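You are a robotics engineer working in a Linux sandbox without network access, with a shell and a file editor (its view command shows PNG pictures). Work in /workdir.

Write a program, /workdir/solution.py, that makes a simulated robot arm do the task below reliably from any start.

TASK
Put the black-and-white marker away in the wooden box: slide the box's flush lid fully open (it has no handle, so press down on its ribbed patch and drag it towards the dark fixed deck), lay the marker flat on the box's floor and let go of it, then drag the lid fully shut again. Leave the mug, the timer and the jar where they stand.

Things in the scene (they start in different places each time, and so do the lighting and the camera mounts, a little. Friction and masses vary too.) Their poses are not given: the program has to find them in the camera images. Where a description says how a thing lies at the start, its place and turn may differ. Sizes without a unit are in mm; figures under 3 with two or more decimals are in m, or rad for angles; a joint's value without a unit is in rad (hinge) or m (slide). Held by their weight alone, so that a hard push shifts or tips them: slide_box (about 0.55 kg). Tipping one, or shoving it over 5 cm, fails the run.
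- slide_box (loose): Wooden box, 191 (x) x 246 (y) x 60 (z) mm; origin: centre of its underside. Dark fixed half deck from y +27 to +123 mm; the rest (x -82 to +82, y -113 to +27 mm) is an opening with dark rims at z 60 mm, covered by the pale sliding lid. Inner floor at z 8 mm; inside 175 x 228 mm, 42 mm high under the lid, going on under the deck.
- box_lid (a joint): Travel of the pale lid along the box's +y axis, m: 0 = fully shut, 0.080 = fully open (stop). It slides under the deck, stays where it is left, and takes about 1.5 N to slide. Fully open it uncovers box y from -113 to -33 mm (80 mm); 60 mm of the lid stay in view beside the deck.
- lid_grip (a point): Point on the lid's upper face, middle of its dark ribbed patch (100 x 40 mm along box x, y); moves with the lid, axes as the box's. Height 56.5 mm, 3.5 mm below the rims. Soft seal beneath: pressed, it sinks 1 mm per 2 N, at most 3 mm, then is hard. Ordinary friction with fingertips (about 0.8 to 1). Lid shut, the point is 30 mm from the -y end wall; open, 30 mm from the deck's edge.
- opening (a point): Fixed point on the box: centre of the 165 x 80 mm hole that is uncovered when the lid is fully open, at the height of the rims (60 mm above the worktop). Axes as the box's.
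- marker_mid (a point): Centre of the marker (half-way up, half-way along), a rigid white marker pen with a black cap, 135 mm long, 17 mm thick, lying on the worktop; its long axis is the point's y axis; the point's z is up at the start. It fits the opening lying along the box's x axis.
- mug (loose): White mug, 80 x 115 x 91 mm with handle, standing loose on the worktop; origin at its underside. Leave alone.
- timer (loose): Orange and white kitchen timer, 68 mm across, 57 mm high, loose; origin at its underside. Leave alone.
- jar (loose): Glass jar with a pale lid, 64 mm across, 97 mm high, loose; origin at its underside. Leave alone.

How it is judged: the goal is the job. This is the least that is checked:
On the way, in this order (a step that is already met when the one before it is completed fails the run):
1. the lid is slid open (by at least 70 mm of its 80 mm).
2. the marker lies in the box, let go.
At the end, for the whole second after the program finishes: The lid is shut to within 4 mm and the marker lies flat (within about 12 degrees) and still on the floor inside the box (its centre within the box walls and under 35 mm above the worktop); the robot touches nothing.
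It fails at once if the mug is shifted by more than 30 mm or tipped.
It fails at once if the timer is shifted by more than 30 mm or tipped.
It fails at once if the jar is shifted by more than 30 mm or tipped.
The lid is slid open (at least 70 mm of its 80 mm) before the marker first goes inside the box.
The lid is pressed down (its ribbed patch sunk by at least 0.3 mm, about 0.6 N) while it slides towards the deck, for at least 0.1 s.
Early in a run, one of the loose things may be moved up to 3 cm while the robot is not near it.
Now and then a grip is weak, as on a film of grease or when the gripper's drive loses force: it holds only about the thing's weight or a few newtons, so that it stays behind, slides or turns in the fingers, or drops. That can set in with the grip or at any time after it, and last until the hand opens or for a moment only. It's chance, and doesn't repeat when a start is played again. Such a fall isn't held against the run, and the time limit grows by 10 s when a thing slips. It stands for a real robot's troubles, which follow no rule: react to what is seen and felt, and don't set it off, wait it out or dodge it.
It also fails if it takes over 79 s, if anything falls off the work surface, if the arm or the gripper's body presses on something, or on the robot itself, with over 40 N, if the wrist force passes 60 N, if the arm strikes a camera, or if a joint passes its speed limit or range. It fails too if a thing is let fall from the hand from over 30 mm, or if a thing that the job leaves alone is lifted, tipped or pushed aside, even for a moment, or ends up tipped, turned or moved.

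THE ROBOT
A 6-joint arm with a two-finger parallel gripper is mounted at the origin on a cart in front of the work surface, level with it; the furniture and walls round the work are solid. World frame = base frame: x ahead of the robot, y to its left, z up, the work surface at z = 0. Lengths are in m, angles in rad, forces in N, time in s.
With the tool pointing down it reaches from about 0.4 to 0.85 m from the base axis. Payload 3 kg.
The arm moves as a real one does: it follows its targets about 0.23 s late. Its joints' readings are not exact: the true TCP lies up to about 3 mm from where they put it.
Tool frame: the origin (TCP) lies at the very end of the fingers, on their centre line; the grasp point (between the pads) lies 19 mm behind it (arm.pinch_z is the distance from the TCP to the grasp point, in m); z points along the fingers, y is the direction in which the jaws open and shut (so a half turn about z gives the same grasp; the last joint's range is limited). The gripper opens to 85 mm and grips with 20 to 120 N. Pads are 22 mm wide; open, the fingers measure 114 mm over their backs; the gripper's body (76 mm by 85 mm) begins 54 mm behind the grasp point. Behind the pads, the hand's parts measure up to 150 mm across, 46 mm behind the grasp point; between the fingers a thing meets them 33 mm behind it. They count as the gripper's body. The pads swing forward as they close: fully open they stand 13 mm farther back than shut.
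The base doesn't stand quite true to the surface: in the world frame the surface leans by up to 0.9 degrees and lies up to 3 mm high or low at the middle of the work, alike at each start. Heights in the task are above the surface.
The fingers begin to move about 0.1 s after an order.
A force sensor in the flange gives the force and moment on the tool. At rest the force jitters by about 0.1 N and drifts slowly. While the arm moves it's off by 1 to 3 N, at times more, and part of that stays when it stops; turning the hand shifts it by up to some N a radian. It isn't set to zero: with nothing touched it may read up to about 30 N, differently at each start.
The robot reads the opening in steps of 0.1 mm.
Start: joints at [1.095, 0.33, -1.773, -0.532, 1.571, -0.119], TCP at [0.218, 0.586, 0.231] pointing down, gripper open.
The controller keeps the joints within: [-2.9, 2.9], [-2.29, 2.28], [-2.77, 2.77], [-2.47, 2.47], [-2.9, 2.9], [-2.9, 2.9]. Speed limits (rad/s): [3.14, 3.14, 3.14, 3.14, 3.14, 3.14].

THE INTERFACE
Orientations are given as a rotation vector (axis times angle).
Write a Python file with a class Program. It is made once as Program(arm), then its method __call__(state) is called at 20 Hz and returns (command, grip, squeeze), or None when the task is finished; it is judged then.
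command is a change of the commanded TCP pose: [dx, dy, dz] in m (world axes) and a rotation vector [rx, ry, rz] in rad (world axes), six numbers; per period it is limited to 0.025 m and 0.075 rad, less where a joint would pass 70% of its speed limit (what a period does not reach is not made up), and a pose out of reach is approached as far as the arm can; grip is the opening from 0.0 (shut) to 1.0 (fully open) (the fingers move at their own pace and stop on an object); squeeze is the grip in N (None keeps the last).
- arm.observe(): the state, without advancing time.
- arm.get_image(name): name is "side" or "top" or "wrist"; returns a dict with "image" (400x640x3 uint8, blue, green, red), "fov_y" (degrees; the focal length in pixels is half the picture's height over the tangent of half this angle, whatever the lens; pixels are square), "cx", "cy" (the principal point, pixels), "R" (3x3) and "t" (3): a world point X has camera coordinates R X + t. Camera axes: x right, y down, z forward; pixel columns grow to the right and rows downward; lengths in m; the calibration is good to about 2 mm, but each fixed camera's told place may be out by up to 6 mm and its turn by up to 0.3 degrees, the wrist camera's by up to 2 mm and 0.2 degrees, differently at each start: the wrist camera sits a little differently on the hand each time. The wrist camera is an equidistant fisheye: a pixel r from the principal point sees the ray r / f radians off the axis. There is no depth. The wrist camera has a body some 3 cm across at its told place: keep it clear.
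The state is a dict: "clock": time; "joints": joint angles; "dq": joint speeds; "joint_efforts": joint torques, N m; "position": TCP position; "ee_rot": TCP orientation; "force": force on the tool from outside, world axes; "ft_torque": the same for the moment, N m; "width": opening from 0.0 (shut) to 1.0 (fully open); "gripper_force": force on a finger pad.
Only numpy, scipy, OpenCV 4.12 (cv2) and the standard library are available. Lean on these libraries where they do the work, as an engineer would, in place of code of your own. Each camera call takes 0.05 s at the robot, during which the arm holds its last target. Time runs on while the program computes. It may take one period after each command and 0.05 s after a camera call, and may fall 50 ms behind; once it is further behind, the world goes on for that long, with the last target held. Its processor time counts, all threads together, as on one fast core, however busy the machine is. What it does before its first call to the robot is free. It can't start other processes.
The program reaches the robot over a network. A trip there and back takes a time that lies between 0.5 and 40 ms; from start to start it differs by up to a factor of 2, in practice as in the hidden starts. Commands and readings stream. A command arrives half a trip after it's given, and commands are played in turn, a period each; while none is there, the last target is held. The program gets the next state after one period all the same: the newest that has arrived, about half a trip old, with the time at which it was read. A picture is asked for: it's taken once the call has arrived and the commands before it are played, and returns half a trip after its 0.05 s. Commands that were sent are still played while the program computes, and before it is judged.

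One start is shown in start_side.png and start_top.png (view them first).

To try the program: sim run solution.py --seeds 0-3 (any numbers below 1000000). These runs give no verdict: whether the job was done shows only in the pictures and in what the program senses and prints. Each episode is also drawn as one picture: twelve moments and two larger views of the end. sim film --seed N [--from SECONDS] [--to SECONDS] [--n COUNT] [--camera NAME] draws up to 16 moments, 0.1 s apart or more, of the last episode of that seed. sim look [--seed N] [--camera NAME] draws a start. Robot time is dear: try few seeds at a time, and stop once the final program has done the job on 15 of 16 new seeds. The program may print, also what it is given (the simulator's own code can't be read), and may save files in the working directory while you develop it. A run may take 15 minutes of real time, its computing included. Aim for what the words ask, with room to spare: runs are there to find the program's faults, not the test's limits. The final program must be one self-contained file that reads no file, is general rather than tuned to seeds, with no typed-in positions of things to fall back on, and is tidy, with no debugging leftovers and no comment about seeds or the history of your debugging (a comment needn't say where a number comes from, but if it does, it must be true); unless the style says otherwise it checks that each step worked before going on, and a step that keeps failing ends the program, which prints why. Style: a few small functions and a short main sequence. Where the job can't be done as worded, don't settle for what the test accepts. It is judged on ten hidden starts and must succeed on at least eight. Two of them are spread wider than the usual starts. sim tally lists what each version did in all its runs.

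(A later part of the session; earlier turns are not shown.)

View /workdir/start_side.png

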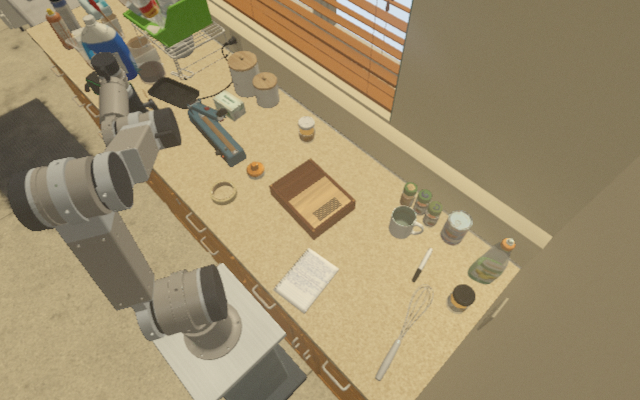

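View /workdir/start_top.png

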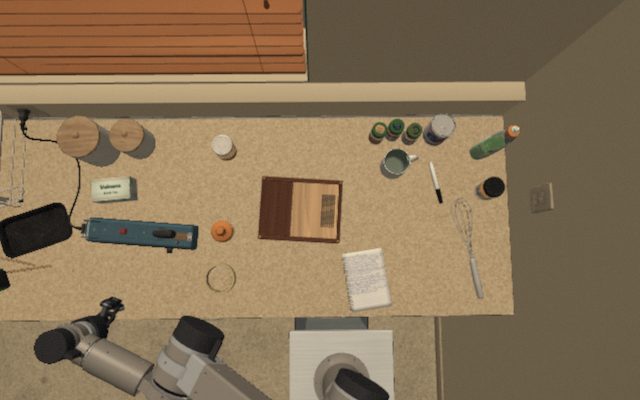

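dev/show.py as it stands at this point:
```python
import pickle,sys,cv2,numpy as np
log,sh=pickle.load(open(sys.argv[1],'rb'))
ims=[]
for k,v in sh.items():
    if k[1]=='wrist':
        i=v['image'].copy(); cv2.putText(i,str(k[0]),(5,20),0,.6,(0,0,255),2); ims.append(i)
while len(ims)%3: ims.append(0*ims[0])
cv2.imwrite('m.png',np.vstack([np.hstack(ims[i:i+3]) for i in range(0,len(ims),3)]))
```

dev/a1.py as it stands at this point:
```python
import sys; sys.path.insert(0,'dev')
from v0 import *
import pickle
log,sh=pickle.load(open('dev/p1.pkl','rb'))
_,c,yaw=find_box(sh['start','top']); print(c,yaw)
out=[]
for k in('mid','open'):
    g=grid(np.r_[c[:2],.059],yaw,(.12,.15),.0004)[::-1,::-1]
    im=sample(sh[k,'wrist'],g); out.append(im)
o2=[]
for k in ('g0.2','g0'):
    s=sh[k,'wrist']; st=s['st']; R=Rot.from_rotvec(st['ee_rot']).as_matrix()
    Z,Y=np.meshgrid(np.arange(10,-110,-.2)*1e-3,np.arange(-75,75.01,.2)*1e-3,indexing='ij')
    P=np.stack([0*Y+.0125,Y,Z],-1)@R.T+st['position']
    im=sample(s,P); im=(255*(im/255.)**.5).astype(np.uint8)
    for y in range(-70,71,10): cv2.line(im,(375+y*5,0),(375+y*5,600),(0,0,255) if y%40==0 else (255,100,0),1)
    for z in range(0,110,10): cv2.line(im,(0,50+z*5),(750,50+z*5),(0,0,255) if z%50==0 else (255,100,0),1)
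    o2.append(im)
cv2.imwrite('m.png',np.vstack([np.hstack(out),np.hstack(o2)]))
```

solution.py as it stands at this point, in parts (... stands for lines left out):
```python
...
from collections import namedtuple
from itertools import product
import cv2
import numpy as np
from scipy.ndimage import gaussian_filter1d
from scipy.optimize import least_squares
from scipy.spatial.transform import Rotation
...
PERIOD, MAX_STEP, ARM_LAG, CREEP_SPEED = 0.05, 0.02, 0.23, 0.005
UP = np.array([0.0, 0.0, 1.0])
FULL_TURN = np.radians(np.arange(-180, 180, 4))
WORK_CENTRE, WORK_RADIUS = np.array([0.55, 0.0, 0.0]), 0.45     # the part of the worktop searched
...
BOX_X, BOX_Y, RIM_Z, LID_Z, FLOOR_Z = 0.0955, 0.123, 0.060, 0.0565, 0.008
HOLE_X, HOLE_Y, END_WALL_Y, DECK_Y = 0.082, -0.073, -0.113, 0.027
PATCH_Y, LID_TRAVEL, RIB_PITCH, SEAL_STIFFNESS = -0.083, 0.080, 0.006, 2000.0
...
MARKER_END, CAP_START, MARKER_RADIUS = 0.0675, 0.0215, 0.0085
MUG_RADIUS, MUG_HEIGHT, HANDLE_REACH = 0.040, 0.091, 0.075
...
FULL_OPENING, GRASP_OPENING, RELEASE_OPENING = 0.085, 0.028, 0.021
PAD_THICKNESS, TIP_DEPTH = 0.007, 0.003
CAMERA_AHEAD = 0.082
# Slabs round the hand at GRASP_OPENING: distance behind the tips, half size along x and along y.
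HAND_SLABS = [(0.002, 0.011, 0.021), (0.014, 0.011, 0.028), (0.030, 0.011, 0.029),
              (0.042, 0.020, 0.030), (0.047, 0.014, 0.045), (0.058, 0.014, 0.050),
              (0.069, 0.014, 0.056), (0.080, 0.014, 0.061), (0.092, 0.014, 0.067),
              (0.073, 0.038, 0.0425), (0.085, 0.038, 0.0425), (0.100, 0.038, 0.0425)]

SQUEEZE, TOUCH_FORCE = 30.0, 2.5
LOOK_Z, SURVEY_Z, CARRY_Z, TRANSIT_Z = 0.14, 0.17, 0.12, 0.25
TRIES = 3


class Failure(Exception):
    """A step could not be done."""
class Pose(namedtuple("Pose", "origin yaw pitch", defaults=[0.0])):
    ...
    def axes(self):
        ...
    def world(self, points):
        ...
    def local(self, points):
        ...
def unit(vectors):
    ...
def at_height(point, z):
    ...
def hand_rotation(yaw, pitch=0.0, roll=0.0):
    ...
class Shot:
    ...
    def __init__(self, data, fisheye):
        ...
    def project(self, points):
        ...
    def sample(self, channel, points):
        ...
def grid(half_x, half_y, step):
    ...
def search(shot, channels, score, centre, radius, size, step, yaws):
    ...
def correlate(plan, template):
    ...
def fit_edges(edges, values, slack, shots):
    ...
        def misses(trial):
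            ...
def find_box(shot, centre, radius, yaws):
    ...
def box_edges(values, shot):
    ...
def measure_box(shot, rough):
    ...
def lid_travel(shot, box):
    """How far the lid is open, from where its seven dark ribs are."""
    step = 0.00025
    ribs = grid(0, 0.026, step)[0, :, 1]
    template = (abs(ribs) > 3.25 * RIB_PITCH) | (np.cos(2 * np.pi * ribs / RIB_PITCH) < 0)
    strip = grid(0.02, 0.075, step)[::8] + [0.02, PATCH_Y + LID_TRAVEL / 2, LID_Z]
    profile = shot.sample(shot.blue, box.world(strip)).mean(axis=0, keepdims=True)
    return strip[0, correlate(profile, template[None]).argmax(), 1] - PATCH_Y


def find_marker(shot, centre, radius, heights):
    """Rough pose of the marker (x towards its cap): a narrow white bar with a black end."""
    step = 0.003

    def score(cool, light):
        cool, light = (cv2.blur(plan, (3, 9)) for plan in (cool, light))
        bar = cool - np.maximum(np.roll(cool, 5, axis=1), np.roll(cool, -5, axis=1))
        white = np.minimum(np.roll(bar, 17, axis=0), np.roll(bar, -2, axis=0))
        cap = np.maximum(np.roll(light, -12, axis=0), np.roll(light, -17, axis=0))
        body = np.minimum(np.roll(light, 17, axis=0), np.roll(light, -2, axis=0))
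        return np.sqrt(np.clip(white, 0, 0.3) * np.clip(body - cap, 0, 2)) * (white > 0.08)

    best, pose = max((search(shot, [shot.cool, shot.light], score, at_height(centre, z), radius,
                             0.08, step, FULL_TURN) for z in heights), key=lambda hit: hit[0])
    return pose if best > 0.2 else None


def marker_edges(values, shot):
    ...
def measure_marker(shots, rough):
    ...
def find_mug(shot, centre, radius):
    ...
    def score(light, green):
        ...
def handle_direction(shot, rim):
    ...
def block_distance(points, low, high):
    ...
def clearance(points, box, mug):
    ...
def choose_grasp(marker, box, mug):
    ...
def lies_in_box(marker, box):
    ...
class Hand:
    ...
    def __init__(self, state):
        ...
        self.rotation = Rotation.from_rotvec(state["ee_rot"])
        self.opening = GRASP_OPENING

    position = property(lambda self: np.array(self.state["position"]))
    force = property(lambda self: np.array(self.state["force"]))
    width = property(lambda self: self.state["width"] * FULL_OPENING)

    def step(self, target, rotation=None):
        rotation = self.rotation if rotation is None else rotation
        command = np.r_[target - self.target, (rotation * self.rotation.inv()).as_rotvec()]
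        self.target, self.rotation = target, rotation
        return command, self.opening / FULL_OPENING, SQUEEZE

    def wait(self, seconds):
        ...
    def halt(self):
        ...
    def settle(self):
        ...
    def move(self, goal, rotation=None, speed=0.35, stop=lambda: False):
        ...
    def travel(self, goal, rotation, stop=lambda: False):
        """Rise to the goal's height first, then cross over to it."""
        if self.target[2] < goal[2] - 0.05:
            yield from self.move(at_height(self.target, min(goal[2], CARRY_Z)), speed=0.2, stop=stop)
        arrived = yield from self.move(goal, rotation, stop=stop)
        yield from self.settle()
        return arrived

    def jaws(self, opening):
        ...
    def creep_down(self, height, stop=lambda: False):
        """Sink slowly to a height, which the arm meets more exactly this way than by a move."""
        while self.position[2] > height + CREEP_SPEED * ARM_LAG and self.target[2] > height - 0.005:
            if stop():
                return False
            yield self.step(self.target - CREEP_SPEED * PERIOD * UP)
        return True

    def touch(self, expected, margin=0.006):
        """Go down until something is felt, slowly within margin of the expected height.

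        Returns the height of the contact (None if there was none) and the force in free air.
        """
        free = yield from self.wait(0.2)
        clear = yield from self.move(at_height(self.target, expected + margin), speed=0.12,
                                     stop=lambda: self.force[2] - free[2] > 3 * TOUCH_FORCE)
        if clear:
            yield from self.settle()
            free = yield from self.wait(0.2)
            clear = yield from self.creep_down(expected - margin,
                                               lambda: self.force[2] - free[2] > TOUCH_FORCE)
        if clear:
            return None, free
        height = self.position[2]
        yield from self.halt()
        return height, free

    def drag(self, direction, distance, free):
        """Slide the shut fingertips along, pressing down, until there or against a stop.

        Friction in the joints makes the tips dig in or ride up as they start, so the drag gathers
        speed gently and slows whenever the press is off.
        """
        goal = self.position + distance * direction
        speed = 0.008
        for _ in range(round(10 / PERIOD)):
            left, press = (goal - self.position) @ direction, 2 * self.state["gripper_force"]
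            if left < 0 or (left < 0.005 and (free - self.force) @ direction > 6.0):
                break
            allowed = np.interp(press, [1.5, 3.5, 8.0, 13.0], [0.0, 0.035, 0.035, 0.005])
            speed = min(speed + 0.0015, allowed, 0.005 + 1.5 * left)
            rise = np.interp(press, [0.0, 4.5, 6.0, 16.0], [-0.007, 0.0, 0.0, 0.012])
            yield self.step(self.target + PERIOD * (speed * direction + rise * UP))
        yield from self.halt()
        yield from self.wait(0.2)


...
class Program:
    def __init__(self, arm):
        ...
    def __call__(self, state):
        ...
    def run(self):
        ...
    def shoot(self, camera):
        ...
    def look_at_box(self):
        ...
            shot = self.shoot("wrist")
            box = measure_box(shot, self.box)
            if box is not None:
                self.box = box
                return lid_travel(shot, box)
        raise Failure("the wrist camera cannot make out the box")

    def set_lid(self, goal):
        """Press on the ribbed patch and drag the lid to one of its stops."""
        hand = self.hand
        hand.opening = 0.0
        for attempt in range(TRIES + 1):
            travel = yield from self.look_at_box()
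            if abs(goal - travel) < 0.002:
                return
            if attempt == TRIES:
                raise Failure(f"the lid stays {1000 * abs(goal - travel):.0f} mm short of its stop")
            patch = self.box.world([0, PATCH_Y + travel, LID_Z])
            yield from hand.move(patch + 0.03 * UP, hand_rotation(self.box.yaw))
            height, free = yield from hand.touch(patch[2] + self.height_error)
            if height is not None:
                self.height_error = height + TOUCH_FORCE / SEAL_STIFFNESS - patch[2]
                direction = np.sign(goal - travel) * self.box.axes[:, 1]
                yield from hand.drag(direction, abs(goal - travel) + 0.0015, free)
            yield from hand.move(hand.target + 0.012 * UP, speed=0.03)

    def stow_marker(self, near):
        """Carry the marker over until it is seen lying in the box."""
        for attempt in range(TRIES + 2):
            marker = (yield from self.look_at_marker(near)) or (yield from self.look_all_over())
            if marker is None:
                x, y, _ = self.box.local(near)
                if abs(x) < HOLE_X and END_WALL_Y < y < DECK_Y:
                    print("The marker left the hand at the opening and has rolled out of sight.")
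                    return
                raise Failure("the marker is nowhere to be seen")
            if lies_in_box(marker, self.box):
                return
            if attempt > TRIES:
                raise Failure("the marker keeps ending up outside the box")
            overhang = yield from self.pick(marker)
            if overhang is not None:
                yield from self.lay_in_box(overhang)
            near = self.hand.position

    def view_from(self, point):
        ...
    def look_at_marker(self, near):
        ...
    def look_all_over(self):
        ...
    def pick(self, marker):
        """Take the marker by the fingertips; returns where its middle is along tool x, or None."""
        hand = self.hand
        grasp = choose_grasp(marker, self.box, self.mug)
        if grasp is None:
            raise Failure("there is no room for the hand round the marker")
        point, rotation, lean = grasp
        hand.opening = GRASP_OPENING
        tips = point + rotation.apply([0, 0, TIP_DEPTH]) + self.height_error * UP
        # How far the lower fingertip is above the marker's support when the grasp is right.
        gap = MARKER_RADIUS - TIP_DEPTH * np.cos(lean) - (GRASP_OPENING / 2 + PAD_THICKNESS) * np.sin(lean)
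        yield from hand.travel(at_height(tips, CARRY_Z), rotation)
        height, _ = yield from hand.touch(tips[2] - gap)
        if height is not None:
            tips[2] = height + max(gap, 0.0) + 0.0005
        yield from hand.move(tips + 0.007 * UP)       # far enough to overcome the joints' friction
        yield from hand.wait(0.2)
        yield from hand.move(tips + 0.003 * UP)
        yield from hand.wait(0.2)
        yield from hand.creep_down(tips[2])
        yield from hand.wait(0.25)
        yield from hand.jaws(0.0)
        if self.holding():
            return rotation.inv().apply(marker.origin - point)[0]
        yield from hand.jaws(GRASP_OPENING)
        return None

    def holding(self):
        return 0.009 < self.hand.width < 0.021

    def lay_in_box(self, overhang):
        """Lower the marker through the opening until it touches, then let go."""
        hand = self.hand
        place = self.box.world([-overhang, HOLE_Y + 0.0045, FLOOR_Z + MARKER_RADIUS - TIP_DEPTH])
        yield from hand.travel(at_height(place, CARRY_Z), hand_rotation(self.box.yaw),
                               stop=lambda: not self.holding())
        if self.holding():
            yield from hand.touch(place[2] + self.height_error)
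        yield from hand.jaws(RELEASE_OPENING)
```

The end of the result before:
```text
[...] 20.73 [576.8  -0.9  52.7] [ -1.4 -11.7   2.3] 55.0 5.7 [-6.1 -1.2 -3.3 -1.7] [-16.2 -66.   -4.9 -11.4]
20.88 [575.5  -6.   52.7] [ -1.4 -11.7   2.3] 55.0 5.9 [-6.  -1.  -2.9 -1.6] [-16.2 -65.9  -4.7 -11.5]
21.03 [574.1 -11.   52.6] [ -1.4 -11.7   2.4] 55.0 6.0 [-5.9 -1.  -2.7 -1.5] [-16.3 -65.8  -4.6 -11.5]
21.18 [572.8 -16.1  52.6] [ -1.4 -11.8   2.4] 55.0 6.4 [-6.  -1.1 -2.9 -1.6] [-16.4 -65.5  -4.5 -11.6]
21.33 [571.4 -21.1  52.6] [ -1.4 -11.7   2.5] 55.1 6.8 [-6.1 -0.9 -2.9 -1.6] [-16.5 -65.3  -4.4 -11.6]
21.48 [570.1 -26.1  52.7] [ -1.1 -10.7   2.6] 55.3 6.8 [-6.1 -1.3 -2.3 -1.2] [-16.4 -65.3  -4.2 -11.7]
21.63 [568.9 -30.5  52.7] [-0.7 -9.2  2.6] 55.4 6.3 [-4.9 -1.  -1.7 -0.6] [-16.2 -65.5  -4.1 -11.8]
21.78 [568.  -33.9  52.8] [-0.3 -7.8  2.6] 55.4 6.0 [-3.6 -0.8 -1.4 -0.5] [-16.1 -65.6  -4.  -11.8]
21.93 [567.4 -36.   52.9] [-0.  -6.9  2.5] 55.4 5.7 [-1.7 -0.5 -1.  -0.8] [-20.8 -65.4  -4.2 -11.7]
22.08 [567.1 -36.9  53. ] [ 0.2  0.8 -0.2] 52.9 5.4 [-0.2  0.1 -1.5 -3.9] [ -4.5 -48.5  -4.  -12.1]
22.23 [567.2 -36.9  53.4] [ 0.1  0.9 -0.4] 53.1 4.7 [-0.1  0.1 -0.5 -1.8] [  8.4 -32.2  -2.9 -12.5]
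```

```bash
cd /workdir; python3 - <<'E'
s=open('solution.py').read()
s=s.replace('''        Friction in the joints makes the tips dig in or ride up as they start, so the drag gathers
        speed gently and slows whenever the press is off.
''','''        Friction in the joints acts like a few mm of backlash in height, so the press is only kept
        within a wide band, and the drag never pauses for it: a tighter loop would hunt.
''')
s=s.replace('''            allowed = np.interp(press, [1.5, 3.5, 8.0, 13.0], [0.0, 0.035, 0.035, 0.005])
            speed = min(speed + 0.0015, allowed, 0.005 + 1.5 * left)
            rise = np.interp(press, [0.0, 4.5, 6.0, 16.0], [-0.007, 0.0, 0.0, 0.012])
''','''            speed = min(speed + 0.0015, np.interp(press, [1, 3], [0.018, 0.035]), 0.005 + 1.5 * left)
            rise = np.interp(press, [0, 4.8, 8, 18, 35], [-0.007, 0, 0, 0.005, 0.015])
''')
s=s.replace('''        yield from self.halt()
        yield from self.wait(0.2)

''','''        yield self.step(at_height(self.position, self.target[2]))
        yield from self.wait(0.2)

''')
a=s.index("    def set_lid("); b=s.index("    def stow_marker(")
s=s[:a]+'''    def set_lid(self, goal):
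        """Drag the lid until it is seen at one of its stops."""
        self.hand.opening = 0.0
        for attempt in range(TRIES + 1):
            travel = yield from self.look_at_box()
            if abs(goal - travel) < LID_TOLERANCE:
                return
            if attempt == TRIES:
                raise Failure(f"the lid stays {1000 * abs(goal - travel):.0f} mm short of its stop")
            yield from self.drag_lid(travel, goal)

    def drag_lid(self, travel, goal):
        """Press on the ribbed patch, drag it along and lift off again."""
        hand = self.hand
        patch = self.box.world([0, PATCH_Y + travel, LID_Z])
        direction = np.sign(goal - travel) * self.box.axes[:, 1]
        yield from hand.move(patch + 0.025 * UP, hand_rotation(self.box.yaw))
        height, free = yield from hand.touch(patch[2] + self.height_error)
        if height is not None:
            self.height_error = height + TOUCH_FORCE / SEAL_STIFFNESS - patch[2]
            yield from hand.drag(direction, abs(goal - travel) + 0.0015, free)
            short = abs(goal - lid_travel(self.shoot("wrist"), self.box))
            if 0.001 < short < 0.015:       # the tips slipped, but are still on the patch
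                yield from hand.drag(direction, short + 0.0015, free)
        yield from hand.move(hand.target + 0.012 * UP, speed=0.03)

'''+s[b:]
s=s.replace("TRIES = 3","TRIES, LID_TOLERANCE = 3, 0.002")
s=s.replace("grid(0.02, 0.075, step)[::8] + [0.02,","grid(0.016, 0.075, step)[::8] + [0.03,")
open('solution.py','w').write(s)
E
cat solution.py dev/wrap.py dev/lidonly.py > dev/run.py; sim run dev/run.py --seeds 103-106 | grep -v "^seed.*drawn\|measure_box" | cut -c1-120
```

```text
seed 103: ran (25.74 s, 0.12 s of it while the program computed)
  peaks (forces smoothed over 0.04 s; joint_speed as a share of its limit): {'wrist_N': 15.33, 'joint_speed': 0.22}
  printed:
    4.4 lid_travel 0.0010
    8.5 touch exp 54.0 got 54.3 F [-1.2 -1.3  3.2] peak [1.3 1.3 3.2]
    11.8 drag want 80.5 did 81.7 Fz min 2.5 med 4.2 peak [5.3 4.5 5.5]
    11.8 lid_travel 0.0808
    14.2 lid_travel 0.0805
    14.4 lid_travel 0.0808
    18.8 touch exp 55.6 got 53.9 F [-1.1 -1.5  2.5] peak [1.4 2.4 3.7]
    22.2 drag want 82.2 did 81.7 Fz min 2.5 med 7.3 peak [ 4.9  6.2 14.4]
    22.2 lid_travel 0.0008
    24.4 lid_travel 0.0000
    The marker is in the box and the lid is shut.
    /workdir/dev/logs/1.984.pkl
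seed 104: ran (27.12 s, 0.16 s of it while the program computed)
  peaks (forces smoothed over 0.04 s; joint_speed as a share of its limit): {'wrist_N': 18.03, 'joint_speed': 0.21}
  printed:
    4.8 lid_travel 0.0033
    9.0 touch exp 55.4 got 55.0 F [-1.4  1.5  2.7] peak [1.9 1.  2.7]
    12.3 drag want 78.2 did 79.4 Fz min 2.7 med 4.4 peak [5.2 5.9 5.2]
    12.3 lid_travel 0.0810
    13.3 drag want 2.5 did 3.5 Fz min 4.0 med 4.6 peak [1.7 5.6 5.5]
    15.6 lid_travel 0.0808
    15.8 lid_travel 0.0808
    20.2 touch exp 56.1 got 54.5 F [-1.1 -1.4  3.1] peak [1.7 1.4 3.4]
    23.6 drag want 82.2 did 81.2 Fz min 3.1 med 7.9 peak [ 6.3  6.9 19.4]
    23.6 lid_travel 0.0008
    25.8 lid_travel 0.0000
    The marker is in the box and the lid is shut.
    /workdir/dev/logs/1.543.pkl
seed 105: ran (26.0 s, 0.23 s of it while the program computed)
  peaks (forces smoothed over 0.04 s; joint_speed as a share of its limit): {'wrist_N': 13.53, 'joint_speed': 0.24}
  printed:
    4.3 lid_travel 0.0050
    8.5 touch exp 54.5 got 54.0 F [-0.9 -0.6  3.3] peak [1.8 1.7 3.2]
    11.8 drag want 76.5 did 77.3 Fz min 2.5 med 6.0 peak [ 9.6  6.7 11.2]
    11.8 lid_travel 0.0808
    14.2 lid_travel 0.0803
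    14.5 lid_travel 0.0803
    19.1 touch exp 55.2 got 52.7 F [-2.4 -1.7  3.1] peak [2.6 1.5 3.2]
    22.4 drag want 81.8 did 81.4 Fz min 2.8 med 6.9 peak [6.1 8.6 8.6]
    22.4 lid_travel -0.0008
    24.6 lid_travel 0.0000
    The marker is in the box and the lid is shut.
    /workdir/dev/logs/3.292.pkl
seed 106: ran (26.67 s, 0.18 s of it while the program computed)
  peaks (forces smoothed over 0.04 s; joint_speed as a share of its limit): {'wrist_N': 15.41, 'joint_speed': 0.23}
  printed:
    5.1 lid_travel 0.0005
    9.6 touch exp 56.9 got 55.4 F [-1.4 -0.8  3.2] peak [2.  1.1 4.3]
    13.2 drag want 81.0 did 81.8 Fz min 3.2 med 5.5 peak [ 8.4  5.9 14.6]
    13.2 lid_travel 0.0800
    15.6 lid_travel 0.0803
    15.7 lid_travel 0.0800
    19.7 touch exp 56.8 got 54.9 F [-2.1 -0.4  2.9] peak [1.8 1.6 3.5]
    23.1 drag want 81.5 did 82.6 Fz min 2.1 med 4.6 peak [5.2 5.6 5.9]
    23.1 lid_travel -0.0003
    25.3 lid_travel 0.0000
    The marker is in the box and the lid is shut.
    /workdir/dev/logs/0.808.pkl
4 run
```

```bash
cd /workdir; python3 - <<'E'
s=open('solution.py').read()
s=s.replace('short = abs(goal - lid_travel(self.shoot("wrist"), self.box))','short = sense * (goal - lid_travel(self.shoot("wrist"), self.box))')
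s=s.replace("        direction = np.sign(goal - travel) * self.box.axes[:, 1]\n","        sense = np.sign(goal - travel)\n        direction = sense * self.box.axes[:, 1]\n")
s=s.replace("0.001 < short < 0.015","0.0012 < short < 0.015")
a=s.index("    def touch("); b=s.index("    def drag(")
s=s[:a]+'''    def touch(self, expected, stop=lambda: False):
        """Go down until something is felt (or stop() says so), slowly near the expected height.

        Returns the height reached (None if nothing was there) and the force in free air.
        """
        def felt(force):
            return lambda: self.force[2] - free[2] > force or stop()

        free = yield from self.wait(0.2)
        clear = yield from self.move(at_height(self.target, expected + TOUCH_MARGIN), speed=0.12,
                                     stop=felt(3 * TOUCH_FORCE))
        if clear:
            yield from self.settle()
            free = yield from self.wait(0.2)
            if (yield from self.creep_down(expected - TOUCH_MARGIN, felt(TOUCH_FORCE))):
                return None, free
        height = self.position[2]
        yield from self.halt()
        return height, free

'''+s[b:]
s=s.replace("SQUEEZE, TOUCH_FORCE = 30.0, 2.5","SQUEEZE, TOUCH_FORCE, TOUCH_MARGIN = 30.0, 2.5, 0.006")
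s=s.replace('''        if height is not None:
            tips[2] = height + max(gap, 0.0) + 0.0005
''','''        if height is not None and marker.pitch == 0:
            tips[2] = height + gap + 0.0005
        else:       # nothing flat under it to go by, so take it a little deeper
            tips[2] = max(tips[2] - TIP_DEPTH, hand.position[2] + 0.001)
''')
s=s.replace('''        if self.holding():
            return rotation.inv().apply(marker.origin - point)[0]
        yield from hand.jaws(GRASP_OPENING)
        return None

    def holding(self):
        return 0.009 < self.hand.width < 0.021
''','''        if not hand.empty():
            return rotation.inv().apply(marker.origin - point)[0]
        yield from hand.jaws(GRASP_OPENING)
        return None
''')
s=s.replace('''        yield from hand.travel(at_height(place, CARRY_Z), hand_rotation(self.box.yaw),
                               stop=lambda: not self.holding())
        if self.holding():
            yield from hand.touch(place[2] + self.height_error)
''','''        yield from hand.travel(at_height(place, CARRY_Z), hand_rotation(self.box.yaw), hand.empty)
        if not hand.empty():
            yield from hand.touch(place[2] + self.height_error, hand.empty)
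''')
s=s.replace('''    def step(self, target''','''    def empty(self):
        return self.width < MARKER_RADIUS

    def step(self, target''')
s=s.replace('''        arrived = yield from self.move(goal, rotation, stop=stop)
        yield from self.settle()
        return arrived
''','''        yield from self.move(goal, rotation, stop=stop)
        yield from self.settle()
''')
open('solution.py','w').write(s)
E
cat > dev/drop.py <<'E'
_D={'n':0,'held':False}
def HOOK(s,st,r):
    h=s.hand
    if s.box is None: return r
    if h.opening==0 and 0.011<h.width<0.018 and st['gripper_force']>15: _D['held']=True
    p=s.box.local(h.position)
    if _D['held'] and _D['n']==0 and COND(p): _D['n']=1; print('DROP at',st['clock'],p)
    if 0<_D['n']<4:
        _D['n']+=1; return r[0],0.24,r[2]
    return r
_sl=Program.set_lid
def _s(s,g):
    if g>0: yield from _sl(s,g)
Program.set_lid=_s
E
d(){ (cat solution.py dev/wrap.py dev/drop.py; echo "COND=lambda p: $2") > dev/run.py; sim run dev/run.py --seeds $1 | grep -v "measure_box\|lid_travel\|drag" | cut -c1-150; }; d 0 "p[1]>-0.17 and p[2]>.1"; d 2 "p[1]>-0.125 and p[2]>.1"
```

```text
seed 0: ran (52.58 s, 0.38 s of it while the program computed)
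  peaks (forces smoothed over 0.04 s; joint_speed as a share of its limit): {'wrist_N': 21.61, 'joint_speed': 0.45}
  printed:
    9.0 touch exp 55.4 got 54.6 F [-2.3 -2.1  3.1] peak [2.1 1.7 5.1]
    17.5 measure_marker P([ 477.6 -125.7    9.6] 104.6 0.0)
    17.5 choose_grasp ([ 0.4776 -0.1257  0.0096], [105.   0. 180.], 0.0000)
    24.9 touch exp 1.5 got -0.4 F [-8.6  4.1 15.4] peak [ 9.6  4.1 15. ]
    27.1 jaws w 14.1 z 5.4 F [0.2 0.3 2.6] peak [0.4 0.5 2.6]
    DROP at 29.4 [-0.0489 -0.1687  0.1255]
    30.9 jaws w 21.0 z 120.6 F [-0.4 -0.2  0.8] peak [1.  0.7 0.8]
       low share 0.69
    33.7 measure_marker P([505.2 -86.7   7.9] 16.7 0.0)
    33.7 choose_grasp ([ 0.5004 -0.0881  0.0079], [ 17.   0. 180.], 0.0000)
    39.2 touch exp -0.2 got -0.7 F [-7.6  2.7 11.3] peak [ 7.2  2.4 12.3]
    41.5 jaws w 14.0 z 5.2 F [ 0.7 -0.2  1.1] peak [0.7 0.5 1.1]
    47.7 touch exp 12.8 got 12.7 F [-2.1 -1.1  6.8] peak [2.3 1.5 7.5]
    48.1 jaws w 21.0 z 12.7 F [ 2.2  0.3 -6.6] peak [2.3 0.6 6.7]
    51.2 measure_marker P([603.5   3.3  15. ] -17.0 0.0)
    The marker is in the box and the lid is shut.
    /workdir/dev/logs/4.310.pkl
seed 0 drawn, picture: /workdir/pics/film_24_0.png
1 run
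seed 2: ran (39.16 s, 0.47 s of it while the program computed)
  peaks (forces smoothed over 0.04 s; joint_speed as a share of its limit): {'wrist_N': 21.1, 'joint_speed': 0.51}
  printed:
    8.4 touch exp 53.3 got 53.9 F [-1.1 -1.2  3.1] peak [1.2 1.8 3. ]
    17.3 measure_marker P([ 475.5 -224.8    9.8] 108.1 0.0)
    17.3 choose_grasp ([ 0.4755 -0.2248  0.0098], [108.   0. 180.], 0.0000)
    24.9 touch exp 3.2 got 0.5 F [-6.7  5.6 14.8] peak [ 7.7  4.5 14.8]
    27.2 jaws w 14.1 z 6.4 F [-0.2 -0.3  2.2] peak [0.4 0.5 2.4]
    DROP at 30.3 [-0.0039 -0.1231  0.1277]
    31.6 jaws w 21.0 z 120.6 F [0.7 0.5 0.1] peak [0.7 0.6 0.4]
       low share 0.42
       low share 0.24
    34.1 measure_marker None
    The marker left the hand at the opening and has rolled out of sight.
    The marker is in the box and the lid is shut.
    /workdir/dev/logs/0.328.pkl
seed 2 drawn, picture: /workdir/pics/film_25_2.png
1 run
```

```bash
cd /workdir; python3 dev/show.py dev/logs/0.328.pkl
```

View /workdir/m.png

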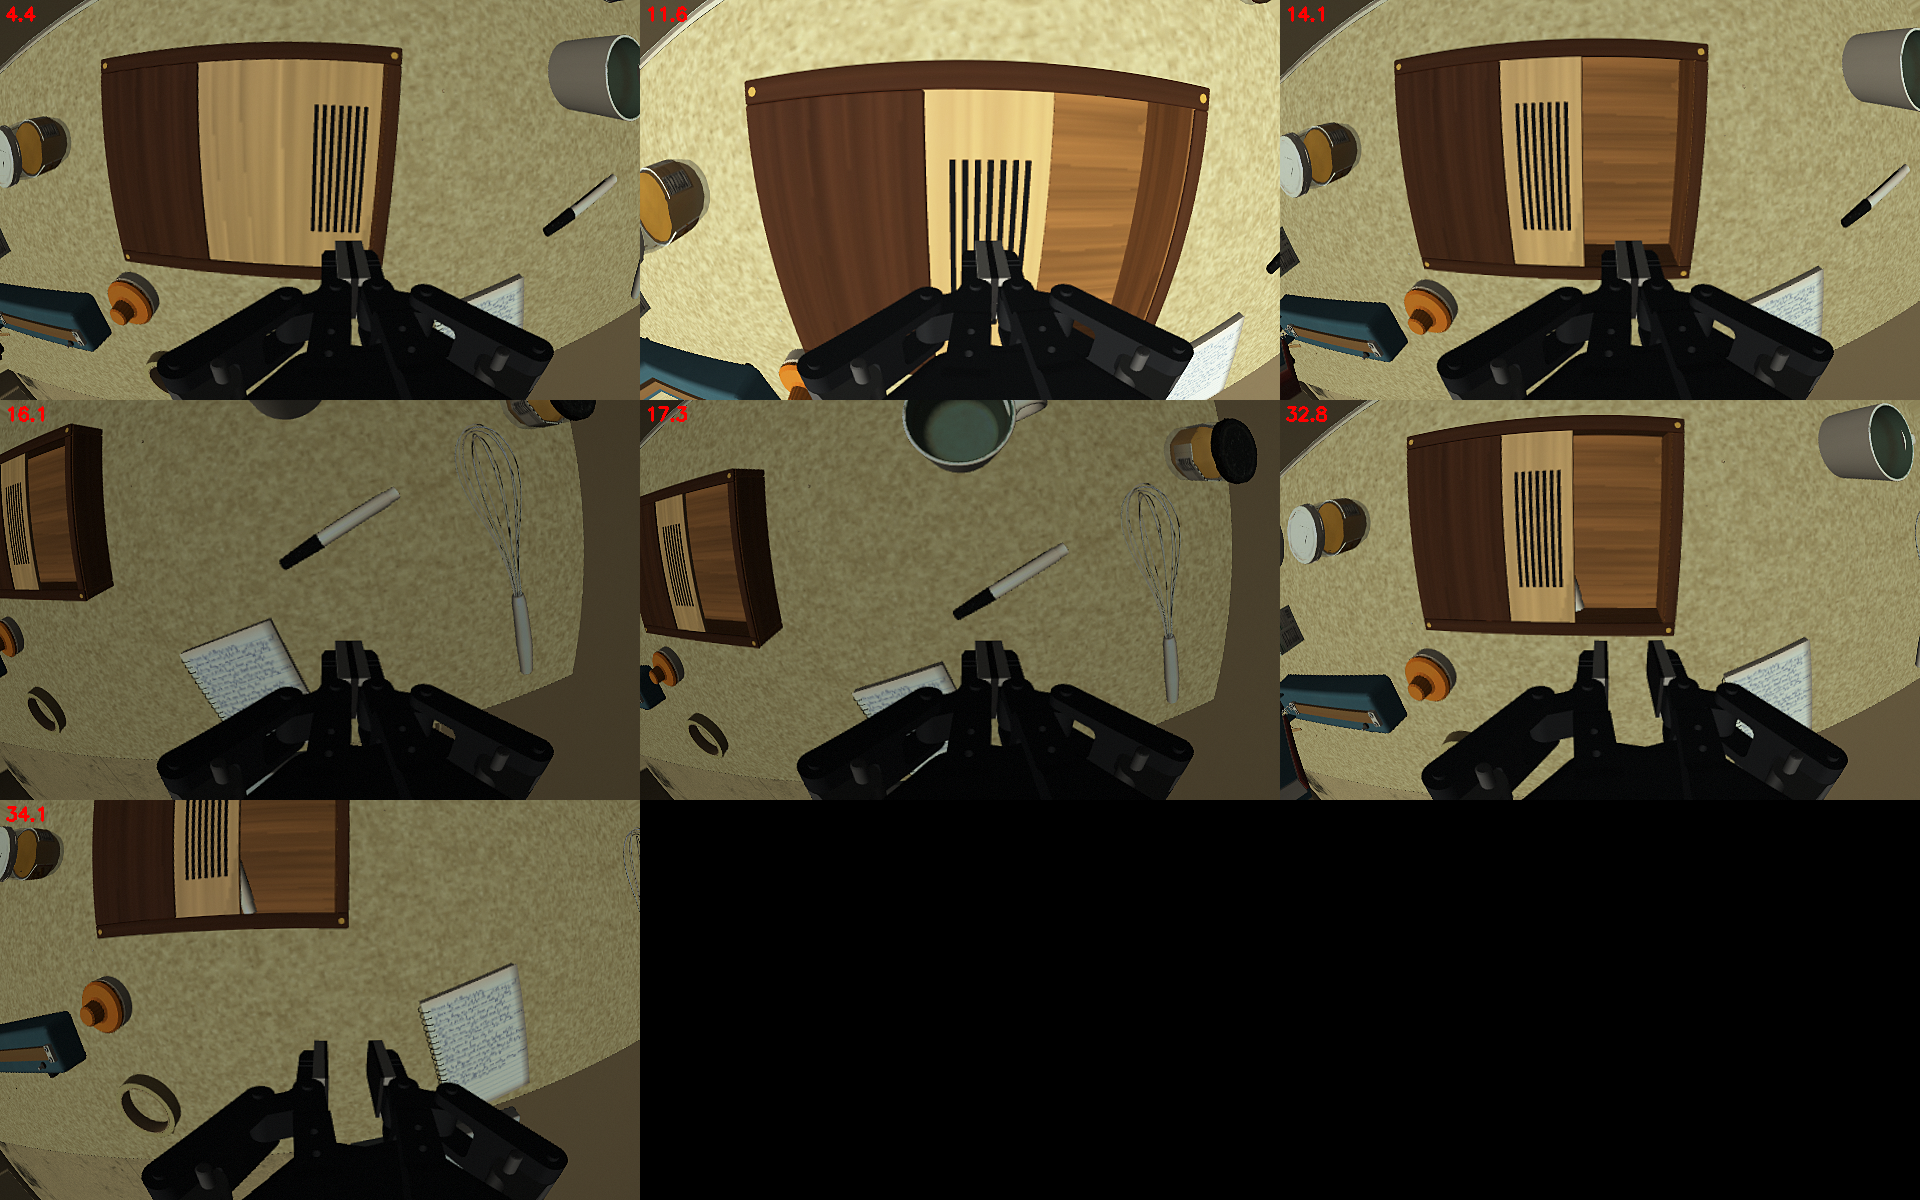

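```bash
cd /workdir; for s in 6 17 20 34 41 46 23 11; do p=$(sim look --seed $s --camera side | awk '{print $2}'); cp $p dev/looks/side_$s.png; done
python3 - <<'E'
s=open('solution.py').read()
s=s.replace('''        bar = cool - np.maximum(np.roll(cool, 5, axis=1), np.roll(cool, -5, axis=1))
''','''        beside = np.maximum(np.roll(cool, 5, axis=1), np.roll(cool, -5, axis=1))
        bar = cool - np.maximum(beside, worktop - 0.03)
''')
s=s.replace('''    step = 0.003

''','''    step = 0.003
    worktop = np.median(shot.sample(shot.cool, grid(0.2, 0.3, 0.005) + at_height(centre, 0.0)))

''')
open('solution.py','w').write(s)
E
cat > dev/t2.py <<'E'
import sys; sys.path.insert(0,'.')
from solution import *
import solution as S, pickle, glob
np.set_printoptions(precision=3,suppress=True,linewidth=200)
log,sh=pickle.load(open('dev/p1.pkl','rb'))
se=S.search; last=[]
def g(*a):
    r=se(*a); last.append(round(float(r[0]),2)); return r
S.search=g
def erase(im,shot,m):
    u=shot.project(m.world([[-.07,0,0],[.07,0,0]])).round().astype(int); k=np.zeros(im.shape[:2],np.uint8); cv2.line(k,tuple(u[0]),tuple(u[1]),255,12); return cv2.inpaint(im,k,3,cv2.INPAINT_TELEA)
for cam,seeds in (('top',[2,6,10,11,17,19,20,33,34,35,41,46,50]),('side',[6,17,20,34,41,46,23,11])):
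    d=dict(sh['start',cam])
    for s in seeds:
        d['image']=im=cv2.imread(f'dev/looks/{cam}_{s}.png'); t=Shot(d,False); last.clear()
        m=find_marker(t,WORK_CENTRE,WORK_RADIUS,[.0085]); m2=None
        if m: d['image']=erase(im,t,m); m2=find_marker(Shot(d,False),WORK_CENTRE,WORK_RADIUS,[.0085])
        print(cam,s,last,m and m.origin,m2 and m2.origin)
for f in sorted(glob.glob('dev/logs/*.pkl')):
    log,shs=pickle.load(open(f,'rb')); out=[]
    for k,v in shs.items():
        if k[1]=='wrist':
            w=Shot(v,True)
            if w.eye[2]>.30:
                last.clear(); m=find_marker(w,w.eye-[.03,0,0],.13,[.0085,.04,.068]); out.append((k[0],max(last)))
    print(f,out)
E
python3 dev/t2.py
python3 - <<'E'
import sys; sys.path.insert(0,'.')
from solution import *
import pickle,glob
np.set_printoptions(precision=3,suppress=True,linewidth=200)
rows=[]
for f in glob.glob('dev/logs/*.pkl'):
    log,_=pickle.load(open(f,'rb'))
    rows+=[np.r_[np.hypot(*l['position'][:2]),l['position'][2],l['joints']] for l in log]
rows=np.array(rows); print(rows.min(0),rows.max(0)); print(rows[rows[:,0].argmin()],rows[rows[:,4].argmin()],rows[rows[:,5].argmin()])
log,sh=pickle.load(open('dev/p1.pkl','rb'))
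cv2.imwrite('m.png',np.vstack([cv2.resize(sh['start',c]['image'][y:y+170,340:600],None,fx=4,fy=4,interpolation=cv2.INTER_CUBIC) for c,y in(('top',50),('side',150))]))
E
```

View /workdir/m.png

```text
top 2 [0.44, 0.19] [ 0.507 -0.225  0.009] None
top 6 [0.43, 0.19] [ 0.434 -0.279  0.009] None
top 10 [0.43, 0.16] [ 0.509 -0.271  0.009] None
top 11 [0.51, 0.18] [ 0.38  -0.187  0.009] None
top 17 [0.31, 0.1] [ 0.577 -0.338  0.009] None
top 19 [0.38, 0.17] [ 0.474 -0.155  0.009] None
top 20 [0.37, 0.16] [ 0.444 -0.222  0.009] None
top 33 [0.51, 0.2] [ 0.334 -0.267  0.009] [ 0.786 -0.238  0.009]
top 34 [0.3, 0.15] [ 0.396 -0.229  0.009] None
top 35 [0.34, 0.14] [ 0.513 -0.221  0.009] None
top 41 [0.39, 0.12] [ 0.497 -0.239  0.009] None
top 46 [0.28, 0.15] [ 0.4   -0.267  0.009] None
top 50 [0.51, 0.15] [ 0.513 -0.236  0.009] None
side 6 [0.45, 0.13] [ 0.432 -0.308  0.009] None
side 17 [0.38, 0.15] [ 0.562 -0.348  0.009] None
side 20 [0.52, 0.18] [ 0.42  -0.255  0.009] None
side 34 [0.07] None None
side 41 [0.27, 0.12] [ 0.529 -0.257  0.009] None
side 46 [0.21, 0.06] [ 0.37  -0.263  0.009] None
side 23 [0.53, 0.16] [ 0.579 -0.333  0.009] None
side 11 [0.3, 0.0] [ 0.398 -0.212  0.009] None
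dev/logs/0.328.pkl [('16.1', 0.67), ('17.3', 0.66), ('32.8', 0.0), ('34.1', 0.07)]
dev/logs/0.808.pkl []
dev/logs/1.430.pkl [('16.5', 0.7), ('17.8', 0.71), ('35.5', 0.77), ('36.7', 0.77)]
dev/logs/1.543.pkl []
dev/logs/1.668.pkl []
dev/logs/1.984.pkl []
dev/logs/2.157.pkl [('15.3', 0.77), ('16.4', 0.77), ('33.1', 0.77), ('34.3', 0.77)]
dev/logs/3.292.pkl []
dev/logs/3.593.pkl [('16.0', 0.77), ('17.4', 0.77), ('33.7', 0.77), ('34.8', 0.77)]
dev/logs/4.310.pkl [('16.3', 0.76), ('17.5', 0.77), ('32.2', 0.54), ('33.7', 0.46), ('50.1', 0.5), ('51.2', 0.49)]
dev/logs/4.700.pkl [('15.8', 0.54), ('17.0', 0.51), ('34.0', 0.69), ('35.2', 0.72)]
dev/logs/5.093.pkl []
dev/logs/5.872.pkl [('15.8', 0.53), ('17.2', 0.27), ('36.8', 0.77), ('38.0', 0.76)]
dev/logs/5.896.pkl [('24.2', 0.63), ('25.2', 0.63), ('42.2', 0.69), ('43.3', 0.71)]
dev/logs/7.983.pkl [('16.0', 0.77), ('17.0', 0.77), ('36.2', 0.77), ('37.4', 0.77)]
dev/logs/8.287.pkl [('16.3', 0.68), ('17.4', 0.68), ('35.2', 0.77), ('36.6', 0.76)]
dev/logs/8.633.pkl [('15.8', 0.71), ('16.9', 0.73), ('33.9', 0.76), ('35.0', 0.76)]
dev/logs/9.465.pkl [('16.6', 0.57), ('17.7', 0.54), ('34.2', 0.67), ('35.4', 0.65)]
dev/logs/9.677.pkl [('15.3', 0.61), ('16.4', 0.63), ('31.3', 0.71), ('32.6', 0.74)]
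[ 0.409 -0.001 -0.957 -0.126 -2.528 -1.643  1.431 -2.514] [ 0.66   0.253  1.095  0.934 -1.624 -0.381  1.785  1.338]
[ 0.409  0.168 -0.809 -0.091 -2.528 -0.862  1.572 -0.855] [ 0.409  0.171 -0.809 -0.098 -2.528 -0.86   1.572 -0.855] [ 0.463 -0.    -0.513  0.751 -2.461 -1.643  1.572 -1.134]
```

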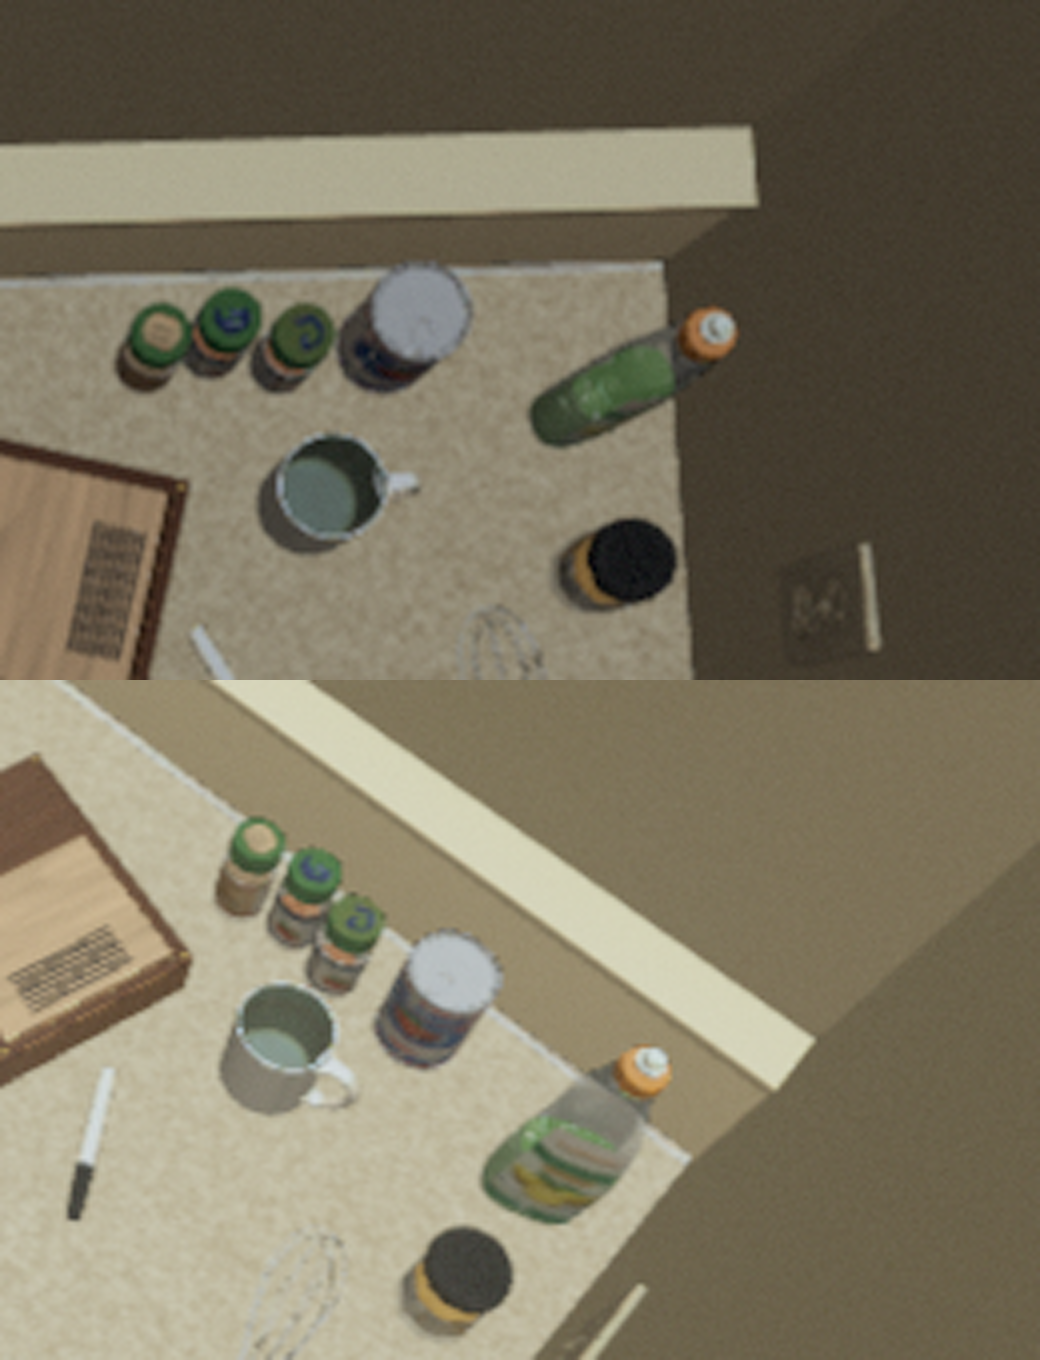

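```bash
cd /workdir; python3 - <<'E'
import sys; sys.path.insert(0,'.')
from solution import *
import pickle
np.set_printoptions(precision=3,suppress=True)
log,sh=pickle.load(open('dev/p1.pkl','rb')); T,Sd=(Shot(sh['start',c],False) for c in('top','side'))
for n,a,b in [('sill',(757,205),(778,1089)),('corner',(663,263),(688,1160)),('bottle',(715,325),(652,1060)),('jar',(632,560),(467,1267)),('tin',(421,313),(454,970)),('spice1',(160,332),(257,842)),('spice3',(302,333),(356,920))]:
    a=np.array([340+a[0]/4-.4,50+a[1]/4-.4]); b=np.array([340+b[0]/4-.4,150+(b[1]-680)/4-.4])
    r=least_squares(lambda p:np.r_[T.project(p)-a,Sd.project(p)-b],[.7,-.3,.1]); print(n,r.x,r.fun)
E
```

```text
sill [ 0.82  -0.538  0.152] [ 1.161 -1.314 -1.756  0.522]
corner [ 0.824 -0.536  0.   ] [ 0.753 -0.875 -1.155  0.32 ]
bottle [ 0.709 -0.457  0.243] [ 1.114 -1.297 -1.727  0.475]
jar [ 0.577 -0.458  0.087] [ 0.922 -1.138 -1.432  0.332]
tin [ 0.76  -0.308  0.107] [ 0.928 -1.13  -1.564  0.379]
spice1 [ 0.754 -0.118  0.092] [ 0.428 -0.545 -0.786  0.165]
spice3 [ 0.751 -0.223  0.093] [ 0.704 -0.876 -1.232  0.279]
```

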